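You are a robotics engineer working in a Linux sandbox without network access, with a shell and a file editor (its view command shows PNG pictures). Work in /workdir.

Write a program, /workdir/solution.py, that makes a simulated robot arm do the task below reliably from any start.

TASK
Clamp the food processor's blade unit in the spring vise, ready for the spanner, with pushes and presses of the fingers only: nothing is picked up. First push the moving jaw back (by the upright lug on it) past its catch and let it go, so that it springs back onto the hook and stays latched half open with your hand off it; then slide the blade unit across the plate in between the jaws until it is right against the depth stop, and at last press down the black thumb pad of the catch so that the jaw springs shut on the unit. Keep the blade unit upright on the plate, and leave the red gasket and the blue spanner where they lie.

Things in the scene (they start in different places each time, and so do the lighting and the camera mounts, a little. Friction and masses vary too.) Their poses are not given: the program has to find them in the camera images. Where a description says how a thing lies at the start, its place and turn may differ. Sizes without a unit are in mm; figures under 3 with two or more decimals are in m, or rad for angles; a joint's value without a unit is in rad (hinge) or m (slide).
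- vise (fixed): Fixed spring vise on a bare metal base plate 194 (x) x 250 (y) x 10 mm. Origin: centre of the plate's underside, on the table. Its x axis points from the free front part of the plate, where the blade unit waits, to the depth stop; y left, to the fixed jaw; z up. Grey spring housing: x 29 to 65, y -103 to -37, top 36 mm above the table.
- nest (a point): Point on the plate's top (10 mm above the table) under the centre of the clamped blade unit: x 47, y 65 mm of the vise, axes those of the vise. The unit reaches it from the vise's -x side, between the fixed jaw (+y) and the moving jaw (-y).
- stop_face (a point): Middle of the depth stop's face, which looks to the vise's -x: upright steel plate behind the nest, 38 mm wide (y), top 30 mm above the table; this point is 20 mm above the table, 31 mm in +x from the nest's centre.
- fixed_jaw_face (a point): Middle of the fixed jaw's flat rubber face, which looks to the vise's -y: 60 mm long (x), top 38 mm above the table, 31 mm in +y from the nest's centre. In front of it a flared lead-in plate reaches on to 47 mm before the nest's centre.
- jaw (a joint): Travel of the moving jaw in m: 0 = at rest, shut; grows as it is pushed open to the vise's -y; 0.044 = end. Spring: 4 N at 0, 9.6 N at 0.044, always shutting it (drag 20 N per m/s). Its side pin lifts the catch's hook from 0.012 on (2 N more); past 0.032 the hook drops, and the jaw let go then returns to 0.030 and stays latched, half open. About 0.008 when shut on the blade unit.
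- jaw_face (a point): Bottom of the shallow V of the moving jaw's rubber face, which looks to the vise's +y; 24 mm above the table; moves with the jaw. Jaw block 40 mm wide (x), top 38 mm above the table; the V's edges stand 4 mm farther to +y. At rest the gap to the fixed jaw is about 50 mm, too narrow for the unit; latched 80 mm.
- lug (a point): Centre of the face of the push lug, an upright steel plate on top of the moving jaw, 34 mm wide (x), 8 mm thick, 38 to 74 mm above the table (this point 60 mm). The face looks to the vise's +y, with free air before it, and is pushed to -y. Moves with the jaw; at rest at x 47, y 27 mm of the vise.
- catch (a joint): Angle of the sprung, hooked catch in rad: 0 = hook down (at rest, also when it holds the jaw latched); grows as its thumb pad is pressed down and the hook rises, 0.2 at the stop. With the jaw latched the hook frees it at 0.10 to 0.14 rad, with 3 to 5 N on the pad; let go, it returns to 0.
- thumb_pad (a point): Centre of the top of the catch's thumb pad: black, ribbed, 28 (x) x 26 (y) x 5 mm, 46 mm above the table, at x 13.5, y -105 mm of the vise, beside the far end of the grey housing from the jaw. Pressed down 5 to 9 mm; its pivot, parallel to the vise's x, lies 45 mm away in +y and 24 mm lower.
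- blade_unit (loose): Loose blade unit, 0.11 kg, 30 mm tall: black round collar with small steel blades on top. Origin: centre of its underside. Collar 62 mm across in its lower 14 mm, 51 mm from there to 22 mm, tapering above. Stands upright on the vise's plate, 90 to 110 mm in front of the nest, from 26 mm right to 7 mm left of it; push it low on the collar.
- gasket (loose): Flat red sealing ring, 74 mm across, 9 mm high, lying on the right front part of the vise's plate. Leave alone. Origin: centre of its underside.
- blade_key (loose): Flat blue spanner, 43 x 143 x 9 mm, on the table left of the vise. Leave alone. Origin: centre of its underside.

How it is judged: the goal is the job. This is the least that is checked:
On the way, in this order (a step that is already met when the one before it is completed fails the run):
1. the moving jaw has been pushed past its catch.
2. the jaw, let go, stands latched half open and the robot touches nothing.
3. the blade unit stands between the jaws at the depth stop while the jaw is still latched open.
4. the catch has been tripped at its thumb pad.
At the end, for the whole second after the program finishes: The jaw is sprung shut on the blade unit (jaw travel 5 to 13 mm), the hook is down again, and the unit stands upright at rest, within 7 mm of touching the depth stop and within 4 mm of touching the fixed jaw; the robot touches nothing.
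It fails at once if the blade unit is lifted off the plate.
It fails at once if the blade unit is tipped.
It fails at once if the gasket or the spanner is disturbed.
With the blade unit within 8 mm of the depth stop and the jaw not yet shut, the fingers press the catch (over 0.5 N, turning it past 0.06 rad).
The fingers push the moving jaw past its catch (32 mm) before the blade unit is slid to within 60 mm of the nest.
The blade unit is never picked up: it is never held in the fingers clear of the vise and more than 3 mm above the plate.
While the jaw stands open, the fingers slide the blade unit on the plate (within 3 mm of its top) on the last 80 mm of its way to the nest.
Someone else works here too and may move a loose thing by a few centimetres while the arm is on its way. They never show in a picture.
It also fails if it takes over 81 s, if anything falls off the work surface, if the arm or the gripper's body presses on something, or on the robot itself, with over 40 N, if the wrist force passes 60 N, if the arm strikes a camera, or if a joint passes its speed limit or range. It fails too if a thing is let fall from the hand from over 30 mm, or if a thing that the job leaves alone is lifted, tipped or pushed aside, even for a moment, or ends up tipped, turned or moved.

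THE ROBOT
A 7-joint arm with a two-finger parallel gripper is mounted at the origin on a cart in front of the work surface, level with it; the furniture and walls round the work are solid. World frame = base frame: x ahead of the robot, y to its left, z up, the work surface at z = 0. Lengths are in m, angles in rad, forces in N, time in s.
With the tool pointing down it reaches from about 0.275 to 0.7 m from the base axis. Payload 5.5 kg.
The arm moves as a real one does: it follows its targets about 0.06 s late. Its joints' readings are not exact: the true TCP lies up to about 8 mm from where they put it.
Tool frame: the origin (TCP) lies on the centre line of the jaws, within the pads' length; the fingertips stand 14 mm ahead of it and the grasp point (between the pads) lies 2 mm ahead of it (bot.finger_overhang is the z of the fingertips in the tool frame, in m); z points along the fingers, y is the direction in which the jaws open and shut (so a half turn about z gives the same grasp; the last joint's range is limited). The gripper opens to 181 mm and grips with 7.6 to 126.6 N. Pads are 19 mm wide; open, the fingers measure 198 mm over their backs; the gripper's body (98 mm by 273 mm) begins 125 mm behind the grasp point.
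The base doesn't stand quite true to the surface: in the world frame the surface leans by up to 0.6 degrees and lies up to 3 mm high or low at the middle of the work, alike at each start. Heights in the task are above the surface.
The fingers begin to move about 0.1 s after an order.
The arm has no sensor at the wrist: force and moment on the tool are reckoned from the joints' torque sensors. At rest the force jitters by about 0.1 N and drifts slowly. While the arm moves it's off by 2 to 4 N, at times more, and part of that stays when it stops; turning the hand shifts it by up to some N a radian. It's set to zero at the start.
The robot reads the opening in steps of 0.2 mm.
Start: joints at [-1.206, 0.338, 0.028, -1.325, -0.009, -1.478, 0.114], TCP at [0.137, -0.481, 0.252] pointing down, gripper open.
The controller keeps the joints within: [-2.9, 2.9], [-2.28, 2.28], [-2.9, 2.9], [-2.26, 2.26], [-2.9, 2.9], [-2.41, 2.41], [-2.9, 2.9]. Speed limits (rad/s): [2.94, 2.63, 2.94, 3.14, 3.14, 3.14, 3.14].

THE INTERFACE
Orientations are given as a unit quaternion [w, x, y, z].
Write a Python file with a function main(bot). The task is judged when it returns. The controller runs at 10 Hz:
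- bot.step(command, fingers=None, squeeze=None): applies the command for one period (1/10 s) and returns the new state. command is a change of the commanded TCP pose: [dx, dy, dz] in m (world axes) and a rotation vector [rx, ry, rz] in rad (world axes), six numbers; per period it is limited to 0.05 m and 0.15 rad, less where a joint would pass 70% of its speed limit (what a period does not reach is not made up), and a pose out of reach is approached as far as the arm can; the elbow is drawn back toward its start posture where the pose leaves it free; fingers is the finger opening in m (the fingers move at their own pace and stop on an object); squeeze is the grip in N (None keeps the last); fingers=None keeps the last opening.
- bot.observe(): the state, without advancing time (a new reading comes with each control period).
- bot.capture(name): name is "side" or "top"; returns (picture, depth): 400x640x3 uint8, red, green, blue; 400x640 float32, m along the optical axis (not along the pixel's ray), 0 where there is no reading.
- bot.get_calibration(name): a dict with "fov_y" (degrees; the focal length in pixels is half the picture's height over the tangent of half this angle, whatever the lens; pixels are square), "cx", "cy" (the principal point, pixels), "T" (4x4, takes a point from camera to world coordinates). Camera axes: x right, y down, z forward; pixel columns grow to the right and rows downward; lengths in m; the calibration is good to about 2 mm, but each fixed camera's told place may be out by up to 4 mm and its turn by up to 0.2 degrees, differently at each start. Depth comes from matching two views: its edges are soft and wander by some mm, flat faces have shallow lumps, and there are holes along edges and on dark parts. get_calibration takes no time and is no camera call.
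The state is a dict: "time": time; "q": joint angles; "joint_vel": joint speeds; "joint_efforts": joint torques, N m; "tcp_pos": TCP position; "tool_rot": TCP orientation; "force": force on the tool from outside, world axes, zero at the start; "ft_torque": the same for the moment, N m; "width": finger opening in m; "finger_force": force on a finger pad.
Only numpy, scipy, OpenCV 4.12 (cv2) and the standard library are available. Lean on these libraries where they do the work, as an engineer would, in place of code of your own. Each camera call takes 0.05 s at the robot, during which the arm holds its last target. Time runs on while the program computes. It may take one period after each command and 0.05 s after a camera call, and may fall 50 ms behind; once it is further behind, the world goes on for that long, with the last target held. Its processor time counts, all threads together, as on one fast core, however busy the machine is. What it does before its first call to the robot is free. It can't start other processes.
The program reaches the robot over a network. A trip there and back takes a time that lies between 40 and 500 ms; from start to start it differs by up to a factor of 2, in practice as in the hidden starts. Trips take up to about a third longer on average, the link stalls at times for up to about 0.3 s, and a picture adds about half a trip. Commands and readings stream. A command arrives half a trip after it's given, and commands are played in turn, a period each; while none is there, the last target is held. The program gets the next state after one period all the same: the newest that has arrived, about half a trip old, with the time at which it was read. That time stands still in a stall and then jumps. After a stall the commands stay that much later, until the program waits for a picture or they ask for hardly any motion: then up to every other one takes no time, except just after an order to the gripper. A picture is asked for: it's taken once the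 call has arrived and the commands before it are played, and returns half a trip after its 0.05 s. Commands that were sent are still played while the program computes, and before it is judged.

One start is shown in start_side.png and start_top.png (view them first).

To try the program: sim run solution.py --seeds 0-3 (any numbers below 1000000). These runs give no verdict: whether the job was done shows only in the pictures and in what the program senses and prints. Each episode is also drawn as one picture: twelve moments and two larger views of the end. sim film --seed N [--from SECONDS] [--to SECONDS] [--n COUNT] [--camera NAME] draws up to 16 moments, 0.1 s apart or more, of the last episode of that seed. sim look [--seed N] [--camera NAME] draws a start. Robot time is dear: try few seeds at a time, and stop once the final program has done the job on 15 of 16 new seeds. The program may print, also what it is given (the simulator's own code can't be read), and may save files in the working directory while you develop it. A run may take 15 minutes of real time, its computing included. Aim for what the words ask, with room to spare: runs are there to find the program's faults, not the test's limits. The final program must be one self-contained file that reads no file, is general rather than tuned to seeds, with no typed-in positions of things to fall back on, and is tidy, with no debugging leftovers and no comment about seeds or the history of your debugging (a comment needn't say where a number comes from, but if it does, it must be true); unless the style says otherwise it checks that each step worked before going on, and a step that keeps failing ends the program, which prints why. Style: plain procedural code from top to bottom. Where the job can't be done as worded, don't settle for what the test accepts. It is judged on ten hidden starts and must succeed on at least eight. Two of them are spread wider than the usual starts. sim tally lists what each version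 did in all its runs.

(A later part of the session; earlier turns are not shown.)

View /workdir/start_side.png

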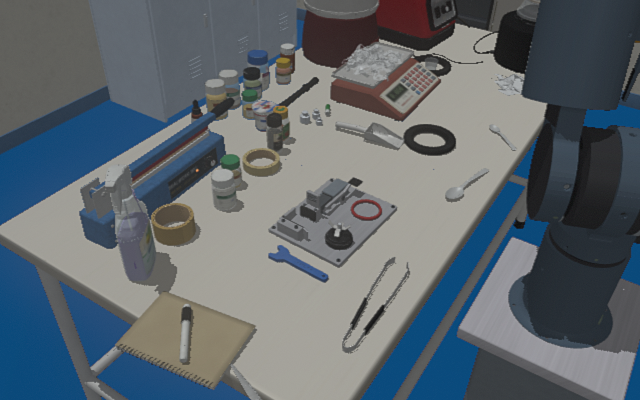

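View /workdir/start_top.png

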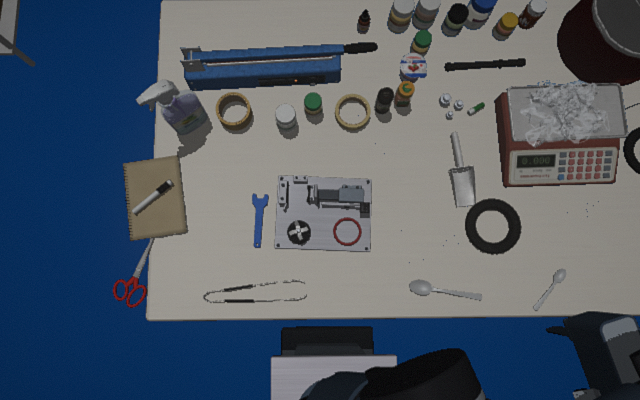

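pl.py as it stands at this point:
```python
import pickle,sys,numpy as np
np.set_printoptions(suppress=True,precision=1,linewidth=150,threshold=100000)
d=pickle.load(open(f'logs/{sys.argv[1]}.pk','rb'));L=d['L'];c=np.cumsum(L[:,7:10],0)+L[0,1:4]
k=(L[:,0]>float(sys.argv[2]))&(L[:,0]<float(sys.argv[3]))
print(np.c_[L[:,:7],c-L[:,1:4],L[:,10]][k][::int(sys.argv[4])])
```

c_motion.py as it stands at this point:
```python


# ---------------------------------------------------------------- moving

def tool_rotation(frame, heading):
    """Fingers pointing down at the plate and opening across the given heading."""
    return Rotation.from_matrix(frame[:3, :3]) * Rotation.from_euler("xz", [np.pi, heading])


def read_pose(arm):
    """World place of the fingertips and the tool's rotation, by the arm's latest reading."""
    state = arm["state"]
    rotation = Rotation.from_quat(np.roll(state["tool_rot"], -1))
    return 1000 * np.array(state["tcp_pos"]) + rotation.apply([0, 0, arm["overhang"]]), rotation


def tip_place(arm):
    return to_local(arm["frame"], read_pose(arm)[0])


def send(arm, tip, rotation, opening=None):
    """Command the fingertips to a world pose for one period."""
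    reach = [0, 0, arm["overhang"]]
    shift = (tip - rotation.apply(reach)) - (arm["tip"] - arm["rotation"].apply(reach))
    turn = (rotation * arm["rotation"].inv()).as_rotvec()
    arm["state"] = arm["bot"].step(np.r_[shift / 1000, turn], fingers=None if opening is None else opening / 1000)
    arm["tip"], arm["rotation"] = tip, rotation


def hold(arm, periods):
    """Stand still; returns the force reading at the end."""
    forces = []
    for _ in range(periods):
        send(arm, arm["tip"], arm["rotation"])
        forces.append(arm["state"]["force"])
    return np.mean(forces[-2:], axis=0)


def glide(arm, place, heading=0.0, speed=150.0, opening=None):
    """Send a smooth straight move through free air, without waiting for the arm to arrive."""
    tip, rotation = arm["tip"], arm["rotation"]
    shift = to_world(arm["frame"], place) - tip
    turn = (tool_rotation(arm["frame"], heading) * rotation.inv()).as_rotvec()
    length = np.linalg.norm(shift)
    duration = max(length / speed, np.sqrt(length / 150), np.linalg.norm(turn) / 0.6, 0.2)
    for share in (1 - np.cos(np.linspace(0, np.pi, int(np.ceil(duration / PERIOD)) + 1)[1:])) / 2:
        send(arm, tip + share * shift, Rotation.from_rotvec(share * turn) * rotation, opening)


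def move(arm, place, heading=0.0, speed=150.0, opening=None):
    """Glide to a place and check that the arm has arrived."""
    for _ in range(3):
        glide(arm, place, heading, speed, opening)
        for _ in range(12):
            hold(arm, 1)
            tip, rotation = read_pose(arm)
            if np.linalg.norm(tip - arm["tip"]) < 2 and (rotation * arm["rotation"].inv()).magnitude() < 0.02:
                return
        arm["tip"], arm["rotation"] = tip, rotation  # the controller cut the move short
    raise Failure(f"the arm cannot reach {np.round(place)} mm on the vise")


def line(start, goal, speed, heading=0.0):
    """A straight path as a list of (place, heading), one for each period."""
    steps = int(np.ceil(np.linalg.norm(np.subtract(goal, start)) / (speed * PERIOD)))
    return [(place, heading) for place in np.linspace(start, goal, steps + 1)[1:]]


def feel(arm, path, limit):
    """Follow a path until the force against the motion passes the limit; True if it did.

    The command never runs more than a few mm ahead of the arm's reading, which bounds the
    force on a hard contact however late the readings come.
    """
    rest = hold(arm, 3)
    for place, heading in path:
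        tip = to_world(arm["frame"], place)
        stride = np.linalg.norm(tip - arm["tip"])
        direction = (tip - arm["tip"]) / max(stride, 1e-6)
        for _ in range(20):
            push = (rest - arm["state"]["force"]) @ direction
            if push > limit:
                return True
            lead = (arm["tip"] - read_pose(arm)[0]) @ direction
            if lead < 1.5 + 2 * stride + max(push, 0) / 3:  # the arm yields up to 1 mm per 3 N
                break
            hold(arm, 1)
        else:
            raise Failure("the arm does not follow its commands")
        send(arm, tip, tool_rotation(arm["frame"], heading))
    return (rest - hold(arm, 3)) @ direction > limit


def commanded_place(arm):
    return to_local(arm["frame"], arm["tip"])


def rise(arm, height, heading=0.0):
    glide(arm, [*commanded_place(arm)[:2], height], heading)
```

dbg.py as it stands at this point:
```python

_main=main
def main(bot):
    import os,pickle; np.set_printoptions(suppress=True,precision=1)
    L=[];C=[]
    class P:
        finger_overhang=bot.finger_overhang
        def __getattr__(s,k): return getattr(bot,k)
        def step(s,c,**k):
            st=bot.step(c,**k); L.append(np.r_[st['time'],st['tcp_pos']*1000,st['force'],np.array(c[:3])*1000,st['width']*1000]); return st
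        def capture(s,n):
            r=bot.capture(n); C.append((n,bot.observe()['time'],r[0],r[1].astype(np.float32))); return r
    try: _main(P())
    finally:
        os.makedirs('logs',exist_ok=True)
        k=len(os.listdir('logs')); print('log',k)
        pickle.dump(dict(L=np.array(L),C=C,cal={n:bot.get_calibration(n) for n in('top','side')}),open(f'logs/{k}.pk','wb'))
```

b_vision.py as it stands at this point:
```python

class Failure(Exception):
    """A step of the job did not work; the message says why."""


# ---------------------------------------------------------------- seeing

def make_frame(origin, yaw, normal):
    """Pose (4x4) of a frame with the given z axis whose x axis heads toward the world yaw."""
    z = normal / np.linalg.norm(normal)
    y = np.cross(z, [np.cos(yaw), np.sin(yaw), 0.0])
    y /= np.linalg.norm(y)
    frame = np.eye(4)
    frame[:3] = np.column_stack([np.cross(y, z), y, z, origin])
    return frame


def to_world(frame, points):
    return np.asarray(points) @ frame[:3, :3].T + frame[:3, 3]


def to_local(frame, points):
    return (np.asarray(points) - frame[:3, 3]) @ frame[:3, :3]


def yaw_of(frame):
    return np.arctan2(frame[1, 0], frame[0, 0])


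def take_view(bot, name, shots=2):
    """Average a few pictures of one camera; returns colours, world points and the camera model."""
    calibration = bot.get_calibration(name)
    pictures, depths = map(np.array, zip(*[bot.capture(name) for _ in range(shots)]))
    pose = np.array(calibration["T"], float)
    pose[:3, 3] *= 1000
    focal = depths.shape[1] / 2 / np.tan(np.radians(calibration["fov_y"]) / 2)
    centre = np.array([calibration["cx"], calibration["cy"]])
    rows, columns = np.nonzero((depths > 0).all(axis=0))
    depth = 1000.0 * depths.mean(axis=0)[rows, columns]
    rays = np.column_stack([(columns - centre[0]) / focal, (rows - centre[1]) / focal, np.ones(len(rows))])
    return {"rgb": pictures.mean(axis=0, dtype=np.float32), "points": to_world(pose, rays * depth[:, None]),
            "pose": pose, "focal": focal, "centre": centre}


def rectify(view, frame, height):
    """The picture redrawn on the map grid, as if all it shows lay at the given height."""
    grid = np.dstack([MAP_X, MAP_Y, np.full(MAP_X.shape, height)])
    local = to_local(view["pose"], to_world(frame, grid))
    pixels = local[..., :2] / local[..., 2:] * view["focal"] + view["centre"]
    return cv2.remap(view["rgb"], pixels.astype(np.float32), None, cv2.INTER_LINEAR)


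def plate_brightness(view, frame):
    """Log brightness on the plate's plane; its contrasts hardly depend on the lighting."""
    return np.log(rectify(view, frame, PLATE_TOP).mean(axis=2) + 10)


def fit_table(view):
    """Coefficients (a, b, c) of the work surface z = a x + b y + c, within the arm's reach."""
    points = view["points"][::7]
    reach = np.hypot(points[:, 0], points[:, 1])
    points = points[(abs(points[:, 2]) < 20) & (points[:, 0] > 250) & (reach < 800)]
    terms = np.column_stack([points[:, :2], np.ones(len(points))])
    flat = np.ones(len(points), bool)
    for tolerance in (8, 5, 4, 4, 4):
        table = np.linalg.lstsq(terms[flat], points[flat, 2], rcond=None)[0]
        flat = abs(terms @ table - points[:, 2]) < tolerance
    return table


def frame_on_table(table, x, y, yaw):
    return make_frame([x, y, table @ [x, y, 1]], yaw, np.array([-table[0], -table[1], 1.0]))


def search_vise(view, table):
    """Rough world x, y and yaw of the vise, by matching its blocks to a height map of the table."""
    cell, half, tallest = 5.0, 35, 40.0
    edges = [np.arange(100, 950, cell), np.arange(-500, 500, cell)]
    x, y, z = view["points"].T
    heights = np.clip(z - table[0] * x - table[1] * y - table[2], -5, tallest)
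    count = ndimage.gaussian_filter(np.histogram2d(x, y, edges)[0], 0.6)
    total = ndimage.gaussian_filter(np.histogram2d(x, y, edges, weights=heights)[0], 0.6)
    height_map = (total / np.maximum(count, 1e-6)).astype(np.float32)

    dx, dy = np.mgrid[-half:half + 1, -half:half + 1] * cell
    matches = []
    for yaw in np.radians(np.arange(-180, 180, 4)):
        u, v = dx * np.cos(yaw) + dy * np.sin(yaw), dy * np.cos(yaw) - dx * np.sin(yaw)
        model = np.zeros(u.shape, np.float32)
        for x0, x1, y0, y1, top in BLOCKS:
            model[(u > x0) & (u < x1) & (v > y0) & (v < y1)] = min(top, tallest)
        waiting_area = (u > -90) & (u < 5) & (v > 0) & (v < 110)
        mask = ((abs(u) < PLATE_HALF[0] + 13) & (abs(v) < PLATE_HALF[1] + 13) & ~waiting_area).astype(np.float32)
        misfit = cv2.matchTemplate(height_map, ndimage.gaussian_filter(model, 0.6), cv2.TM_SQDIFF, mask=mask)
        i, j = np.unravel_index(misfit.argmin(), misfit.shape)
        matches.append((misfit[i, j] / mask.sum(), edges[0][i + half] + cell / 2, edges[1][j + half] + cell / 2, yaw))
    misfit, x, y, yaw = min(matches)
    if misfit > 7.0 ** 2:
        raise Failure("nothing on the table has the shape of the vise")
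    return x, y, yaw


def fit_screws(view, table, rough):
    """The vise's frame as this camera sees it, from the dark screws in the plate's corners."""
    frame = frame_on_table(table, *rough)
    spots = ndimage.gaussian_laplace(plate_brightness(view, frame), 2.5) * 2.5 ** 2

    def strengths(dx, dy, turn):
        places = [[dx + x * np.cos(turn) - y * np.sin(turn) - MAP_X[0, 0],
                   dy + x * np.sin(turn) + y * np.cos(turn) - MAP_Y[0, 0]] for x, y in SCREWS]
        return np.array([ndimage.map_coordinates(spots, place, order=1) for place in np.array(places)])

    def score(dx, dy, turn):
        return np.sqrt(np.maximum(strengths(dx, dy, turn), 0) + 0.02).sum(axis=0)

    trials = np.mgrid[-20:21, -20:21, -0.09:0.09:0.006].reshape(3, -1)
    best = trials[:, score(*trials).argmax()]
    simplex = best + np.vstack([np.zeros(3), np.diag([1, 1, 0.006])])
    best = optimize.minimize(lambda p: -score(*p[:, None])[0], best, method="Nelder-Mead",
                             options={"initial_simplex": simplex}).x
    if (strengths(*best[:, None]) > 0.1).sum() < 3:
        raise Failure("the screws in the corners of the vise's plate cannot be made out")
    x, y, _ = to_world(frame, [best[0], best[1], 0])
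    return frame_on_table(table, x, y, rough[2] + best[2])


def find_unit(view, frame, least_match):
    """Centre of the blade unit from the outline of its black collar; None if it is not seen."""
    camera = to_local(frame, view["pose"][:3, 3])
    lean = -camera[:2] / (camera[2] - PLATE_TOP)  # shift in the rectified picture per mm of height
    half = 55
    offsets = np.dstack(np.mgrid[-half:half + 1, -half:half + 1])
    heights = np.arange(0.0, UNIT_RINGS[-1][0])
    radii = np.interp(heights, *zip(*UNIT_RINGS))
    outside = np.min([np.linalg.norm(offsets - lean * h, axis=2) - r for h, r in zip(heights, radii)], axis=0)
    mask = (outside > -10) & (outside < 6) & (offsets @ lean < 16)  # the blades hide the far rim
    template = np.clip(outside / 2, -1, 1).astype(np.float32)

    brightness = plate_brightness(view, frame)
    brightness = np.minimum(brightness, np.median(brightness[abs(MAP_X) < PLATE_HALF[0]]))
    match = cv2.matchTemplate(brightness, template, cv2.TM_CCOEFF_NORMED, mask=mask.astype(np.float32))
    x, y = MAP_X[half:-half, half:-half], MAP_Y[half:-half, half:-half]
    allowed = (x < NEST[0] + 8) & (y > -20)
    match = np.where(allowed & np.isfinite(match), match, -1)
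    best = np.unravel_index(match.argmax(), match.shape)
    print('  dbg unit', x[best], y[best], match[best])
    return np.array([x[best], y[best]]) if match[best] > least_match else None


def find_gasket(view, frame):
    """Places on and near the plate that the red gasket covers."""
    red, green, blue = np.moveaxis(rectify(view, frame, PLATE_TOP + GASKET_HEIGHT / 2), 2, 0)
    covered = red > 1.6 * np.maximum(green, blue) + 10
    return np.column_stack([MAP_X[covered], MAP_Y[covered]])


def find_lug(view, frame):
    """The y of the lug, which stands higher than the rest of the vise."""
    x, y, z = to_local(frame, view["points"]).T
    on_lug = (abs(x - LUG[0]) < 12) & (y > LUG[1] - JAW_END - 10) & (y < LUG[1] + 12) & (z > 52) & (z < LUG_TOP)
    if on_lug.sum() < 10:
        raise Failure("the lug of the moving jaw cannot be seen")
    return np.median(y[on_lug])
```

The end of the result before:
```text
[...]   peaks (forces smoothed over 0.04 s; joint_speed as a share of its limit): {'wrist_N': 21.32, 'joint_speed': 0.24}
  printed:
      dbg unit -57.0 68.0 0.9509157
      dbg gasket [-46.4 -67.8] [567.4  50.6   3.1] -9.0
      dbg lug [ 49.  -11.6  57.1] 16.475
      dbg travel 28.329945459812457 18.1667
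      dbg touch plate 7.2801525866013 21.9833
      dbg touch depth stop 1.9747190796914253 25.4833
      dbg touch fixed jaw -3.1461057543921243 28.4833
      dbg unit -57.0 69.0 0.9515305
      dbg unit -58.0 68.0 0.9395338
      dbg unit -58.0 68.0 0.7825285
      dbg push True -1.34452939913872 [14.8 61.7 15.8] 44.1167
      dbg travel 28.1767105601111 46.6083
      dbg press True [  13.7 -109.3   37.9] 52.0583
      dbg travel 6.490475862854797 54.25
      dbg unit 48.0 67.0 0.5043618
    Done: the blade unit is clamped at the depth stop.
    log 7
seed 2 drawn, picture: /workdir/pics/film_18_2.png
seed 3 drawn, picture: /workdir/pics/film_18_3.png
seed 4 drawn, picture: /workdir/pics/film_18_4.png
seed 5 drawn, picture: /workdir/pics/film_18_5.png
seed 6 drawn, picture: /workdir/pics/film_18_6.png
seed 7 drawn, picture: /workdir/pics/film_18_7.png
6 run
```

```bash
cd /workdir; python3 pl.py 7 2 16.5 3; cat > cmp.py <<'E'
import pickle,sys,numpy as np,cv2
R=[]
for a in sys.argv[1:]:
    C=[c for c in pickle.load(open(f'logs/{a}.pk','rb'))['C'] if c[0]=='top']
    R.append(np.hstack([cv2.resize(c[2][90:290,200:420,::-1],None,fx=2,fy=2,interpolation=cv2.INTER_CUBIC) for c in (C[0],C[-1])]))
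if len(R)%2: R.append(R[0]*0)
cv2.imwrite('v.png',np.vstack([np.hstack(R[i:i+2]) for i in range(0,len(R),2)]))
E
python3 cmp.py 1 3 4 5 6 7
```

View /workdir/v.png

```text
[[   2.1  322.2 -257.1  223.9   -2.     1.7    0.2   30.2   35.1   -6.3    0.4]
 [   2.4  399.  -158.9  211.5   -1.7    2.    -1.1   34.5   34.4   -6.9    0.4]
 [   2.7  478.9  -65.7  198.7   -1.8    0.7    0.7   29.7   31.3   -6.     0.4]
 [   3.   546.3   14.7  187.8   -2.6    1.3   -0.2   22.9   23.7   -4.8    0.4]
 [   3.3  594.2   72.5  179.9   -1.4    1.1   -0.3   14.2   13.    -3.1    0.4]
 [   3.6  617.7  102.7  176.    -3.2    0.9    0.3    4.3   -0.9   -1.4    0.4]
 [   3.9  626.   100.3  168.8   -2.3    1.4    1.8   -3.8    1.7  -20.2    0.4]
 [   4.2  625.1  100.5  119.    -2.8    0.4    0.6   -2.6    1.7  -22.5    0.4]
 [   4.5  623.9  100.8   76.2   -0.6    1.9   -0.7   -1.3    1.4   -5.6    0.4]
 [   4.8  620.6  101.4   70.5   -1.4    2.1    1.5    2.1    0.9    0.1    0.4]
 [   5.1  621.6  100.7   70.4   -1.9    2.2    1.7    0.5   -1.8    0.2    0.4]
 [   5.4  621.4   95.    71.    -2.8    2.2    1.    -0.2   -1.3   -0.4    0.4]
 [   5.7  620.8   90.    71.2   -2.2    2.4    0.6   -0.4   -1.5   -0.7    0.4]
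 [   6.   619.9   84.8   70.7   -2.2    2.5    0.5   -0.3   -1.6   -0.3    0.4]
 [   6.3  619.4   79.8   70.9   -2.2    2.5    0.7   -0.7   -1.8   -0.4    0.4]
 [   6.6  619.1   75.1   71.    -2.4    6.8    1.9   -1.3   -2.3   -0.6    0.4]
 [   6.9  618.7   70.8   71.1   -3.4    7.5   -0.9   -1.7   -3.1   -0.7    0.4]
 [   7.2  618.6   66.9   71.3   -4.     7.8   -1.1   -2.4   -4.4   -1.     0.4]
 [   7.5  618.2   63.2   71.2   -2.5    8.5    6.1   -2.9   -5.8   -0.9    0.4]
 [   7.8  617.7   59.8   70.9   -1.1   11.6    9.7   -3.3   -7.7   -0.6    0.4]
 [   8.1  617.2   56.5   70.8   -1.    12.7    5.9   -3.3   -7.9   -0.5    0.4]
 [   8.4  616.5   52.1   70.6   -0.1    9.8    5.1   -3.2   -6.9   -0.3    0.4]
 [   8.7  615.9   48.5   70.4    0.3    9.4    5.9   -2.8   -5.    -0.1    0.4]
 [   9.   615.6   46.6   70.5    1.4    8.3   -1.2   -2.8   -4.8   -0.2    0.4]
 [   9.3  615.3   45.1   70.6    0.6    9.1   -5.    -2.8   -5.1   -0.3    0.4]
 [   9.6  615.    43.7   70.7   -0.3    9.9   -5.7   -2.8   -5.5   -0.4    0.4]
 [   9.9  614.8   42.4   70.8   -1.4    9.8   -5.2   -2.9   -6.    -0.5    0.4]
 [  10.2  614.6   41.3   70.9   -0.9   10.1   -5.5   -2.8   -5.7   -0.6    0.4]
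 [  10.5  614.4   40.3   71.    -1.7   10.8   -6.1   -2.8   -5.6   -0.7    0.4]
 [  10.8  614.3   39.4   71.    -1.6   10.6   -5.6   -2.8   -5.5   -0.8    0.4]
 [  11.1  614.2   38.5   71.1   -1.2   11.2   -6.2   -2.8   -5.6   -0.9    0.4]
 [  11.4  614.1   37.9   71.2   -1.1   10.8   -6.3   -2.9   -5.8   -1.     0.4]
 [  11.7  614.    37.6   71.2   -0.6   10.5   -6.    -2.8   -5.5   -1.     0.4]
 [  11.9  613.8   36.7   71.3    0.4   10.5   -6.7   -2.8   -5.5   -1.1    0.4]
 [  12.3  613.8   36.2   71.3   -0.4   10.5   -6.5   -2.9   -5.9   -1.1    0.4]
 [  12.6  613.7   35.8   71.4   -0.4   10.8   -6.5   -2.8   -5.5   -1.2    0.4]
 [  12.9  613.6   35.3   71.4    0.7   11.1   -6.8   -2.8   -5.9   -1.2    0.4]
 [  13.2  613.6   35.    71.4   -1.    11.4   -6.2   -2.9   -6.5   -1.2    0.4]
 [  13.5  613.5   34.3   71.5   -1.2   11.3   -6.6   -2.9   -5.8   -1.3    0.4]
 [  13.8  613.4   33.7   71.5   -1.7   11.4   -6.6   -2.9   -6.    -1.3    0.4]
 [  14.1  613.4   33.4   71.5   -0.7   11.2   -6.9   -3.    -6.6   -1.3    0.4]
 [  14.4  613.2   32.6   71.4   -2.1   11.    -0.6   -2.9   -5.8   -1.2    0.4]
 [  14.7  613.2   32.2   71.4   -3.3   11.5   -2.1   -3.    -6.3   -1.3    0.4]
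 [  15.   613.1   31.8   71.4   -2.7   10.9   -1.9   -2.9   -5.9   -1.3    0.4]
 [  15.2  613.1   31.7   71.4   -2.2   10.9   -2.5   -2.9   -5.7   -1.3    0.4]
 [  15.6  613.1   31.5   71.5   -2.    10.7   -3.1   -3.    -6.5   -1.3    0.4]
 [  15.9  613.1   31.4   71.4   -3.5   12.9   -1.9   -3.    -6.4   -1.3    0.4]
 [  16.2  613.    31.4   71.4   -1.8   14.8    1.7   -3.1   -7.2   -1.2    0.4]
 [  16.5  613.    31.3   71.3   -2.8   18.8    8.7   -3.3   -8.    -1.1    0.4]]
Traceback (most recent call last):
  File "/workdir/cmp.py", line 4, in <module>
    C=[c for c in pickle.load(open(f'logs/{a}.pk','rb'))['C'] if c[0]=='top']
                  ~~~~~~~~~~~^^^^^^^^^^^^^^^^^^^^^^^^^^^
UnicodeDecodeError: 'ascii' codec can't decode byte 0x90 in position 2: ordinal not in range(128)
```

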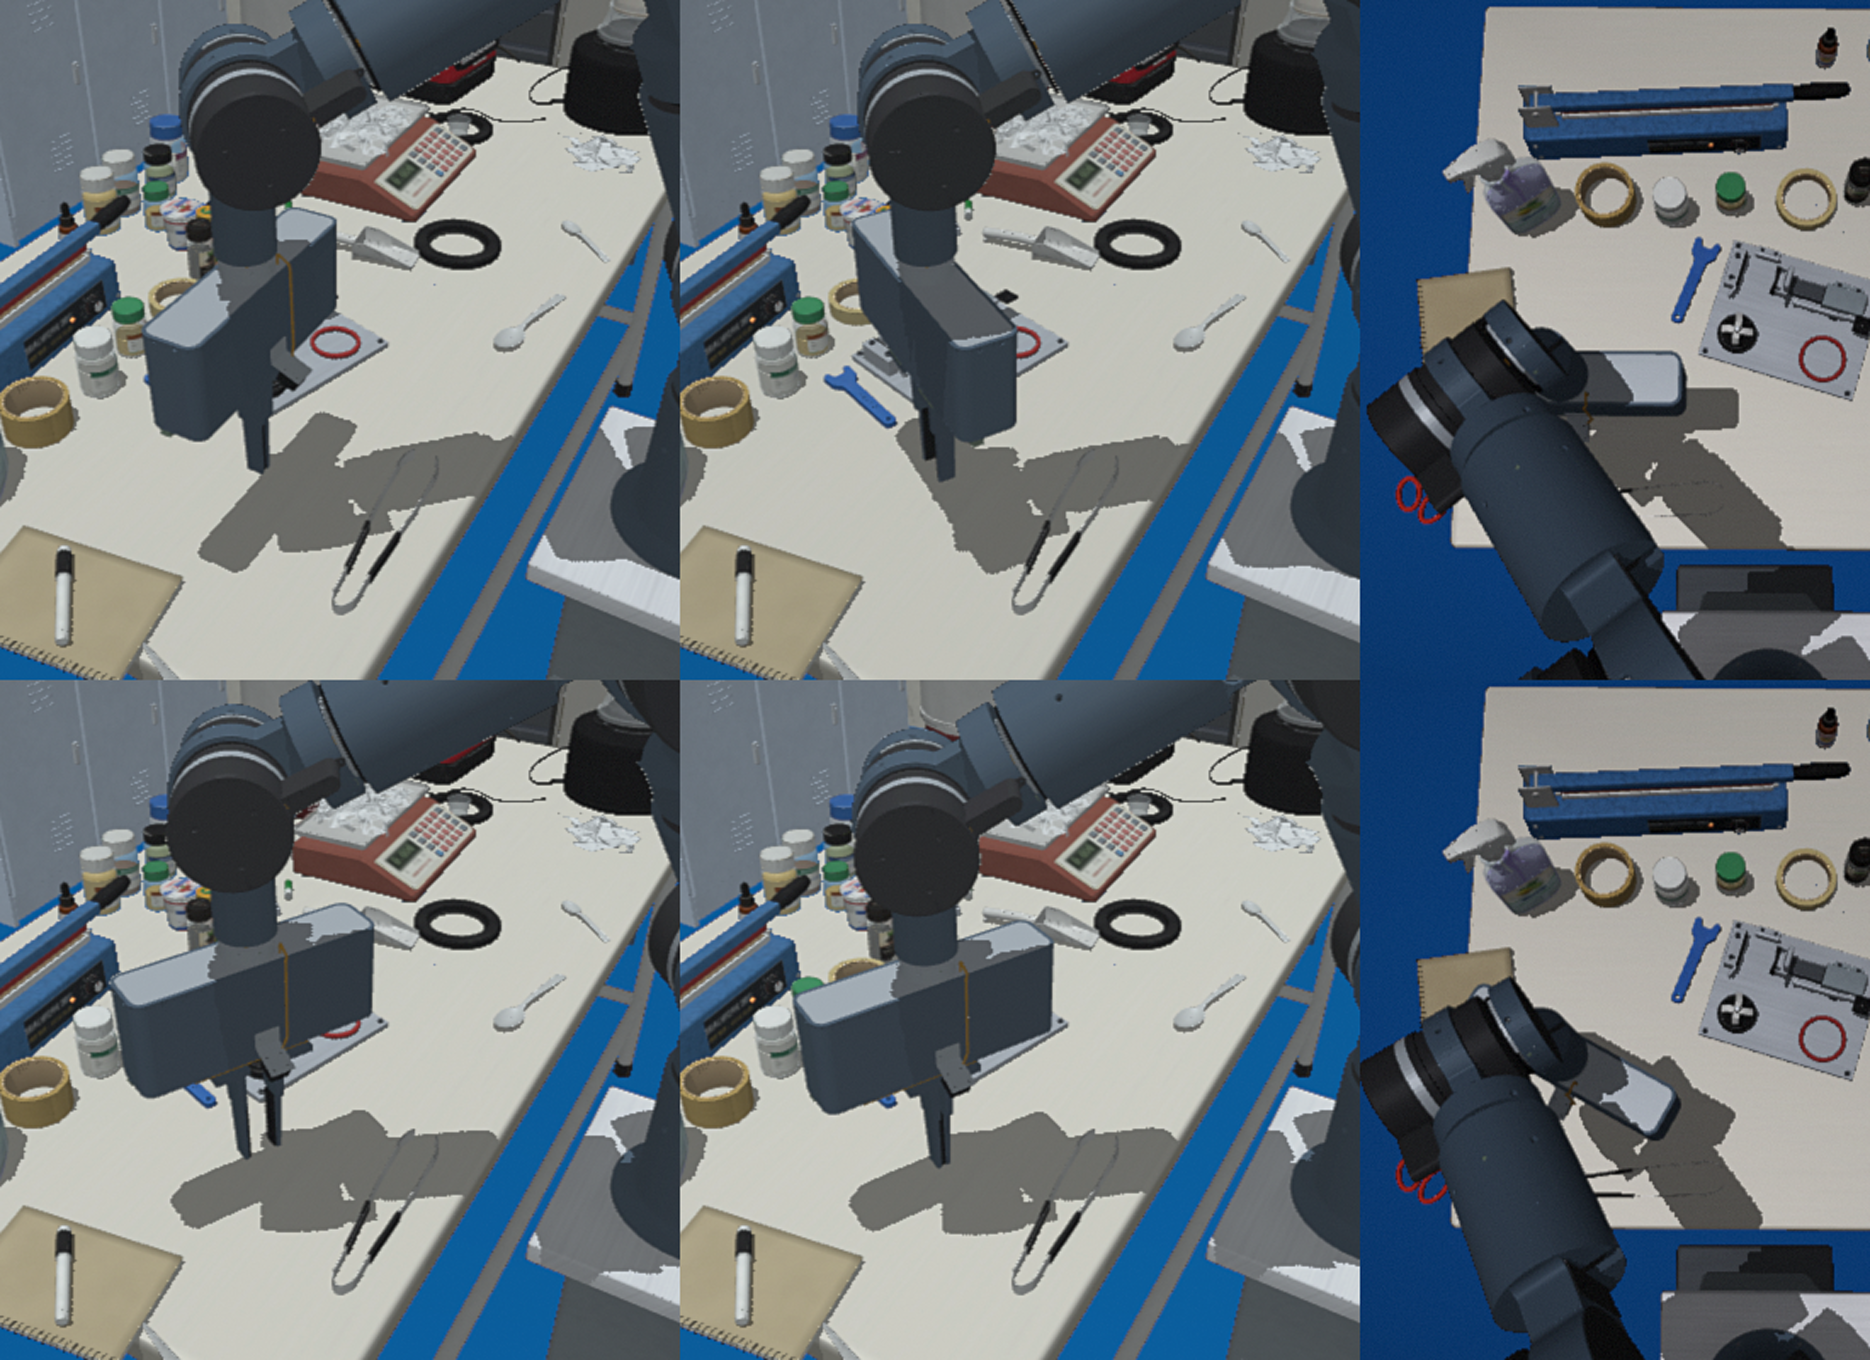

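```bash
cd /workdir; python3 - <<'E'
m=open('c_motion.py').read()
m=m.replace('''    arm["state"] = arm["bot"].step(np.r_[shift / 1000, turn], fingers=None if opening is None else opening / 1000)
    arm["tip"], arm["rotation"] = tip, rotation
''','''    state = arm["bot"].step(np.r_[shift / 1000, turn], fingers=None if opening is None else opening / 1000)
    arm.update(fresh=state["time"] > arm["state"]["time"], state=state, tip=tip, rotation=rotation)
''')
m=m.replace('''    The command never runs more than a few mm ahead of the arm's reading, which bounds the
    force on a hard contact however late the readings come.
''','''    The command waits while the link stalls or the arm lags far behind it, which keeps the force
    on a hard contact low.
''')
m=m.replace('''if lead < 1.5 + 2 * stride + max(push, 0) / 3:  # the arm yields up to 1 mm per 3 N''','''if arm["fresh"] and lead < 4 + 2 * stride + max(push, 0) / 1.5:  # the arm yields under load''')
open('c_motion.py','w').write(m)
d=open('dbg.py').read().replace("k=len(os.listdir('logs'))","k=int(abs(bot.get_calibration('top')['T'][1,3])*1e7)%100000")
open('dbg.py','w').write(d)
E
python3 cmp.py 1 4 5 6 7
```

View /workdir/v.png

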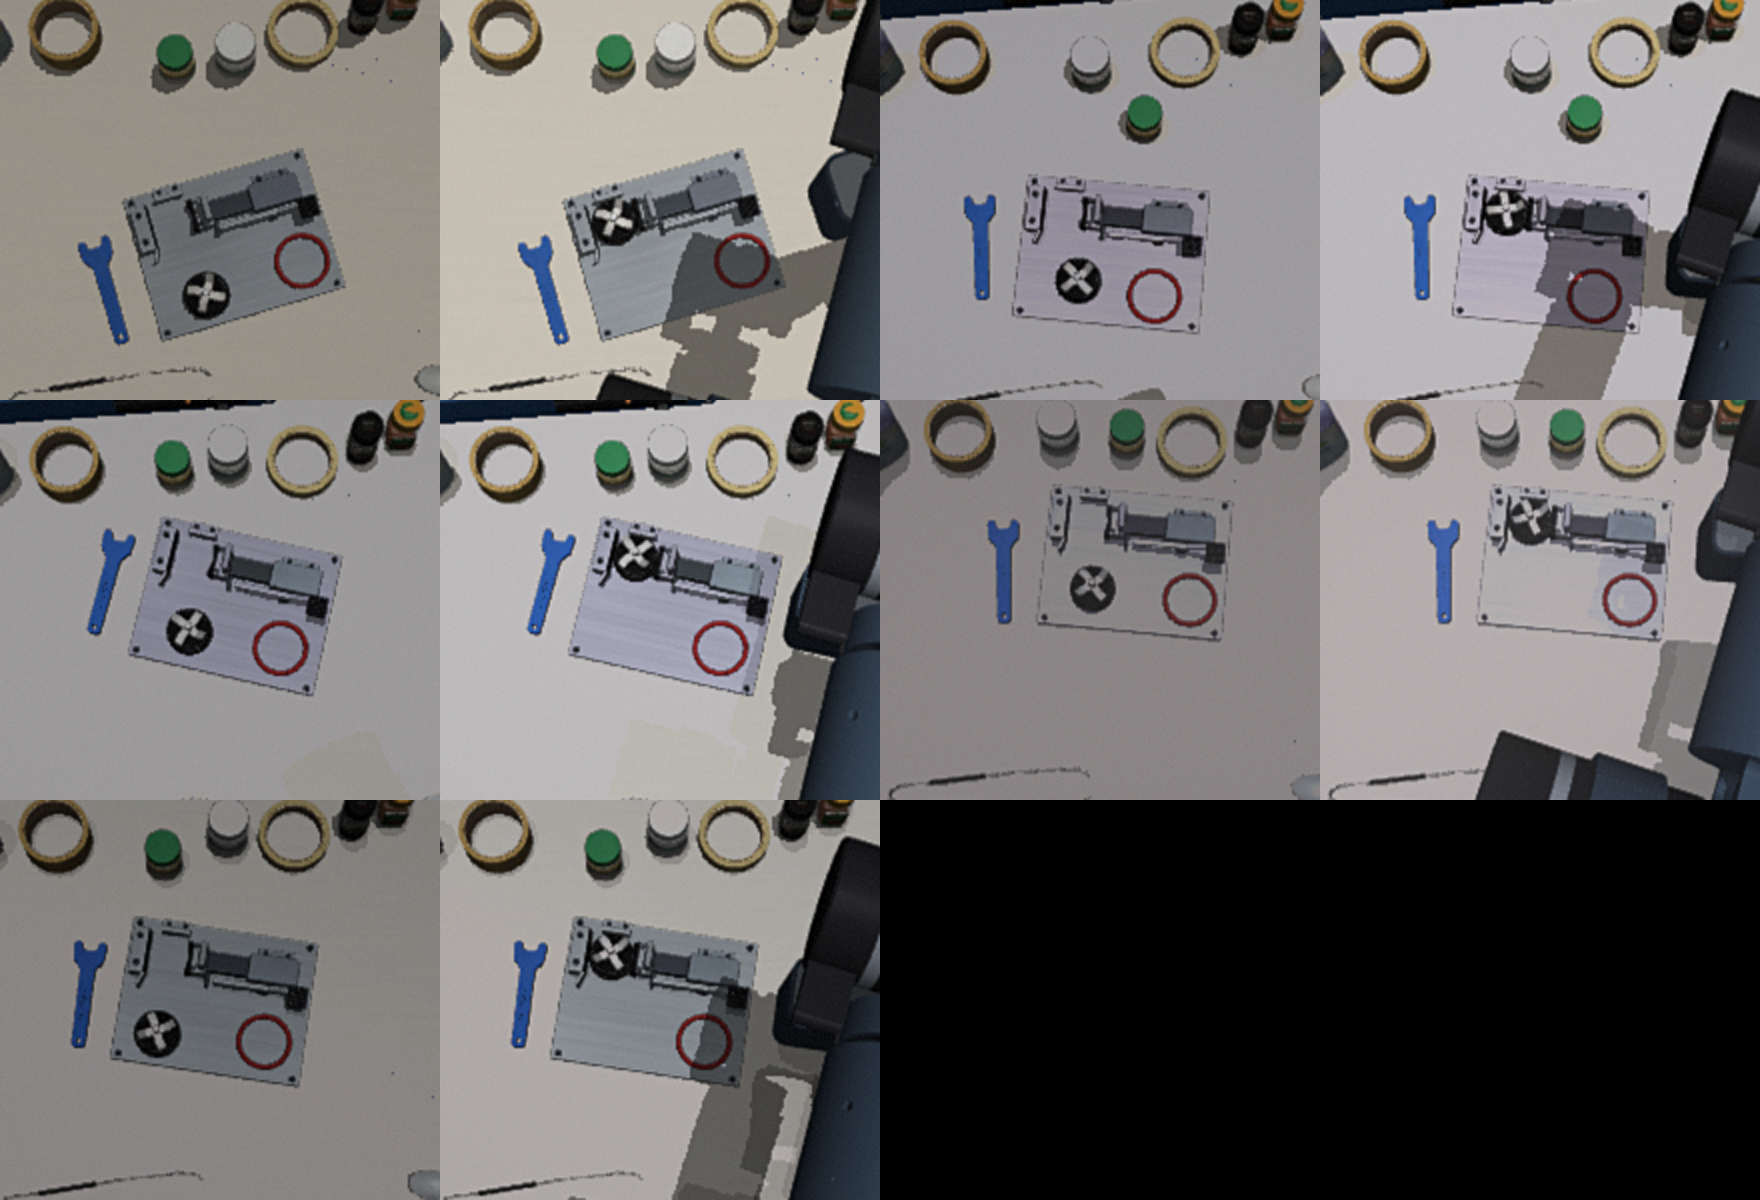

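```bash
cd /workdir; sed -i 's/^    if (strengths(\*best/    print("  dbg screws", (strengths(*best[:, None])[:, 0] * 100).round())\n&/' b_vision.py
cat > inj.py <<'E'

_slide=slide_unit; _look=look_from_side; _line_up=line_up
def slide_unit(arm,scene):
    global look_from_side,line_up
    move(arm,[*BETWEEN_JAWS,TRAVEL_Z]); u=_look(arm,scene); tgt=np.array(TARGET,float)
    d=(tgt-u)/np.linalg.norm(tgt-u); h=np.arctan2(d[1],d[0]); a=u-48*d
    glide(arm,[*a,TRAVEL_Z],h,opening=CRADLE); move(arm,[*a,25],h); 
    feel(arm,line([*a,25],[*a,PUSH_Z],15,h)+line([*a,PUSH_Z],[*(tgt-SEAT*d),PUSH_Z],25,h),12)
    glide(arm,[*(tgt-45*d),PUSH_Z],h); rise(arm,TRAVEL_Z,h); print('displaced',arm['state']['time'])
    n=[0,0]
    def lk(arm,scene):
        n[0]+=1; r=_look(arm,scene)
        return u if (n[0]==1 and not CUT) else r
    def lu(*k):
        n[1]+=1; p=_line_up(*k)
        return p[:-35] if (CUT and n[1]==1) else p
    look_from_side=lk; line_up=lu
    _slide(arm,scene)
E
(cat a_head.py b_vision.py c_motion.py d_task.py inj.py dbg.py; echo "TARGET=(-30,20);CUT=False") > runA.py
(cat a_head.py b_vision.py c_motion.py d_task.py inj.py dbg.py; echo "TARGET=(-38,92);CUT=True") > runB.py
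sim run runA.py --seeds 3 ; sim run runB.py --seeds 7
```

```text
seed 3: ran (61.92 s, 0.33 s of it while the program computed)
  peaks (forces smoothed over 0.04 s; joint_speed as a share of its limit): {'wrist_N': 21.48, 'joint_speed': 0.28}
  printed:
      dbg screws [52. 75. 63. 62.]
      dbg screws [58. 44. 46. 56.]
      dbg unit -60.0 53.0 0.9392513
      dbg gasket [-46.8 -76. ] [612.3   2.8   2.4] 3.0
      dbg lug [48.9 -9.7 56. ] 10.025
      dbg travel 35.20557001897096 11.725
      dbg touch plate 7.796320895068295 15.425
      dbg touch depth stop 3.147538492151682 19.025
      dbg touch fixed jaw -1.402603946135784 22.725
      dbg unit -60.0 53.0 0.96093285
    displaced 30.95
      dbg unit -27.0 18.0 0.8565644
      dbg unit -28.0 17.0 0.9106816
      dbg unit -27.0 18.0 0.95952153
      dbg unit -27.0 17.0 0.9505714
      dbg push True 0.36118318216565903 [13.1 61.7 15.8] 48.0167
      dbg travel 33.99218917660427 50.4083
      dbg press True [  13.6 -109.5   37.7] 55.7833
      dbg travel 8.240680474092777 58.4833
      dbg unit 48.0 66.0 0.57683736
    Done: the blade unit is clamped at the depth stop.
    log 61605
seed 3 drawn, picture: /workdir/pics/film_19_3.png
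1 run
seed 7: ran (70.93 s, 0.29 s of it while the program computed)
  peaks (forces smoothed over 0.04 s; joint_speed as a share of its limit): {'wrist_N': 20.52, 'joint_speed': 0.34}
  printed:
      dbg screws [71. 72. 69. 66.]
      dbg screws [47. 39. 34. 60.]
      dbg unit -57.0 68.0 0.9509157
      dbg gasket [-46.4 -67.8] [567.4  50.6   3.1] -9.0
      dbg lug [ 48.9 -11.5  55.2] 10.575
      dbg travel 28.40244929027608 12.475
      dbg touch plate 7.279039606414564 16.3917
      dbg touch depth stop 1.954324872421381 19.8917
      dbg touch fixed jaw -3.1297228243261657 22.8917
      dbg unit -57.0 69.0 0.9515209
    displaced 30.675
      dbg unit -38.0 94.0 0.9583198
      dbg unit -39.0 94.0 0.8440401
      dbg unit -39.0 94.0 0.68275476
      dbg push False 31.198579195567444 [-17.7  63.8  15.8] 44.0167
      dbg unit 18.0 62.0 0.7787997
      dbg unit 17.0 62.0 0.7751722
      dbg unit 16.0 61.0 0.63396716
      dbg push True 0.28801122245377897 [13.2 61.7 15.7] 57.6167
      dbg travel 27.51826558013977 60.0167
      dbg press True [  13.7 -109.5   37.9] 65.3
      dbg travel 5.216554439258161 67.5
      dbg unit 48.0 67.0 0.49356
    Done: the blade unit is clamped at the depth stop.
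    log 33561
seed 7 drawn, picture: /workdir/pics/film_20_7.png
1 run
```

```bash
cd /workdir; cat > off2.py <<'E'
import pickle,glob
src=open('a_head.py').read()+open('b_vision.py').read()
src=src.replace("    print('  dbg unit', x[best], y[best], match[best])","    print('(%d,%d) %.2f/%.2f'%(x[best],y[best],match[best],match[np.hypot(x-x[best],y-y[best])>20].max()),end='  ')").replace('print("  dbg screws",','(')
exec(src)
class B:
    def __init__(s,d): s.d=d; s.i=-1
    def get_calibration(s,n): return s.d['cal'][n]
    def capture(s,n): s.i+=1; c=s.d['C'][s.i]; assert c[0]==n; return c[2],c[3]
for a in (1,4,5,6,7,61605,33561):
    d=pickle.load(open(f'logs/{a}.pk','rb')); b=B(d); V={n:take_view(b,n) for n in('top','side')}
    r=search_vise(V['top'],fit_table(V['top'])); F={n:fit_screws(v,fit_table(v),r) for n,v in V.items()}
    while b.i+1<len(d['C']):
        n=d['C'][b.i+1][0]; print(n[0],end=''); find_unit(take_view(b,n),F[n],0)
    print()
E
python3 off2.py
cat > exp2.py <<'E'

def main(bot):
    arm={"bot":bot,"state":bot.observe(),"frame":np.eye(4),"overhang":14.}
    arm["tip"],arm["rotation"]=read_pose(arm)
    glide(arm,[600,-140,160],speed=300,opening=0)
    for x in (700,730,760,790):
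        glide(arm,[x,-140,100]);hold(arm,4);print(x,tip_place(arm).round(1),arm['state']['q'].round(2))
E
cat a_head.py b_vision.py c_motion.py exp2.py > runC.py; sim run runC.py --seeds 2
```

```text
s(-58,54) 0.93/0.61  s(-58,54) 0.93/0.61  s(-58,54) 0.93/0.71  s(-58,54) 0.93/0.69  s(49,53) 0.55/0.47  s(53,44) 0.53/0.49  t(48,66) 0.60/0.41  
s(-43,41) 0.93/0.55  s(-43,41) 0.93/0.55  s(-43,40) 0.96/0.61  s(-43,40) 0.95/0.58  s(48,60) 0.60/0.59  s(54,47) 0.65/0.47  t(48,63) 0.53/0.42  
s(-50,51) 0.97/0.54  s(-50,51) 0.97/0.52  s(-51,51) 0.94/0.53  s(-51,50) 0.77/0.58  s(48,61) 0.63/0.58  s(54,48) 0.56/0.47  t(49,68) 0.52/0.43  
s(-44,53) 0.95/0.58  s(-44,53) 0.95/0.58  s(-45,53) 0.94/0.59  s(-45,52) 0.81/0.57  s(53,-16) 0.57/0.56  s(54,45) 0.61/0.54  t(49,65) 0.57/0.45  
s(-57,69) 0.95/0.57  s(-57,69) 0.95/0.55  s(-58,68) 0.94/0.45  s(-58,68) 0.78/0.59  s(52,-13) 0.57/0.57  s(54,47) 0.67/0.50  t(48,67) 0.50/0.42  
s(-60,53) 0.96/0.55  s(-60,53) 0.96/0.53  s(-27,18) 0.86/0.52  s(-28,17) 0.91/0.53  s(-27,18) 0.96/0.54  s(-27,17) 0.95/0.54  s(-73,-19) 0.56/0.44  s(54,42) 0.55/0.55  t(48,66) 0.58/0.41  
s(-57,69) 0.95/0.57  s(-57,69) 0.95/0.55  s(-38,94) 0.96/0.53  s(-39,94) 0.84/0.45  s(-39,94) 0.68/0.44  t(18,62) 0.78/0.46  s(17,62) 0.78/0.65  s(16,61) 0.63/0.52  s(46,61) 0.57/0.57  s(54,47) 0.55/0.49  t(48,67) 0.49/0.42  
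seed 2: ran (7.52 s)
  peaks (forces smoothed over 0.04 s; joint_speed as a share of its limit): {'wrist_N': 4.95, 'joint_speed': 0.8}
  printed:
    700 [ 699.6 -141.1   99.3] [-0.28  0.88  0.42 -0.77 -0.32 -1.54  0.01]
    730 [ 731.  -139.6  100.8] [-0.24  1.01  0.48 -0.49 -0.4  -1.68 -0.02]
    760 [ 749.7 -143.1   97.1] [-0.36  1.08  1.13 -0.42 -0.99 -1.86  0.03]
    790 [ 764.7 -138.3   90.2] [-0.44  1.19  1.75 -0.42 -1.58 -1.99  0.01]
seed 2 drawn, picture: /workdir/pics/film_21_2.png
1 run
```

```bash
cd /workdir; for v in "s/outside > -10/outside > -5/" "s/outside > -10) & (outside < 6/outside > -6) \& (outside < 4/" ; do echo $v; sed "s#^exec(src)#import subprocess;src=subprocess.run(['sed',r'''${v//&/\\&}'''],input=src,capture_output=True,text=True).stdout;exec(src)#" off2.py > off3.py; python3 off3.py; done
```

```text
s/outside > -10/outside > -5/
s(-58,54) 0.93/0.57  s(-58,54) 0.93/0.58  s(-58,54) 0.93/0.73  s(-58,54) 0.93/0.72  s(49,55) 0.52/0.49  s(-27,95) 0.52/0.48  t(48,66) 0.63/0.33  
s(-43,41) 0.94/0.58  s(-43,41) 0.94/0.58  s(-43,40) 0.97/0.58  s(-43,40) 0.94/0.57  s(49,60) 0.59/0.56  s(54,46) 0.55/0.46  t(49,65) 0.52/0.38  
s(-50,51) 0.96/0.50  s(-50,51) 0.96/0.48  s(-51,51) 0.92/0.48  s(-51,49) 0.74/0.51  s(48,61) 0.66/0.55  s(54,48) 0.49/0.43  t(49,66) 0.54/0.33  
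s(-44,54) 0.95/0.56  s(-44,54) 0.95/0.56  s(-45,53) 0.94/0.56  s(-45,52) 0.80/0.57  s(48,61) 0.54/0.54  s(54,45) 0.49/0.47  t(49,64) 0.58/0.35  
s(-57,69) 0.95/0.58  s(-57,69) 0.95/0.57  s(-58,68) 0.94/0.44  s(-58,68) 0.78/0.50  s(47,62) 0.59/0.55  s(54,47) 0.58/0.46  t(49,66) 0.52/0.32  
s(-60,53) 0.95/0.56  s(-60,53) 0.96/0.53  s(-27,18) 0.83/0.52  s(-28,17) 0.91/0.53  s(-27,18) 0.96/0.55  s(-27,18) 0.95/0.54  s(-72,-19) 0.48/0.46  s(-1,1) 0.48/0.44  t(48,64) 0.58/0.33  
s(-57,69) 0.95/0.58  s(-57,69) 0.95/0.57  s(-38,94) 0.96/0.55  s(-39,94) 0.80/0.42  s(-39,94) 0.63/0.40  t(18,62) 0.82/0.43  s(17,63) 0.79/0.61  s(17,62) 0.63/0.52  s(46,62) 0.59/0.55  s(54,47) 0.47/0.46  t(49,69) 0.51/0.31  
s/outside > -10) & (outside < 6/outside > -6) \& (outside < 4/
Traceback (most recent call last):
  File "/workdir/off3.py", line 4, in <module>
    import subprocess;src=subprocess.run(['sed',r'''s/outside > -10) & (outside < 6/outside > -6) \exec(src) (outside < 4/'''],input=src,capture_output=True,text=True).stdout;exec(src)
                                                                                                                                                                               ~~~~^^^^^
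  File "<string>", line 189
    mask = (outside > -6) exec(src) (outside < 4) & (offsets @ lean < 16)  # the blades hide the far rim
                          ^^^^
SyntaxError: invalid syntax
```

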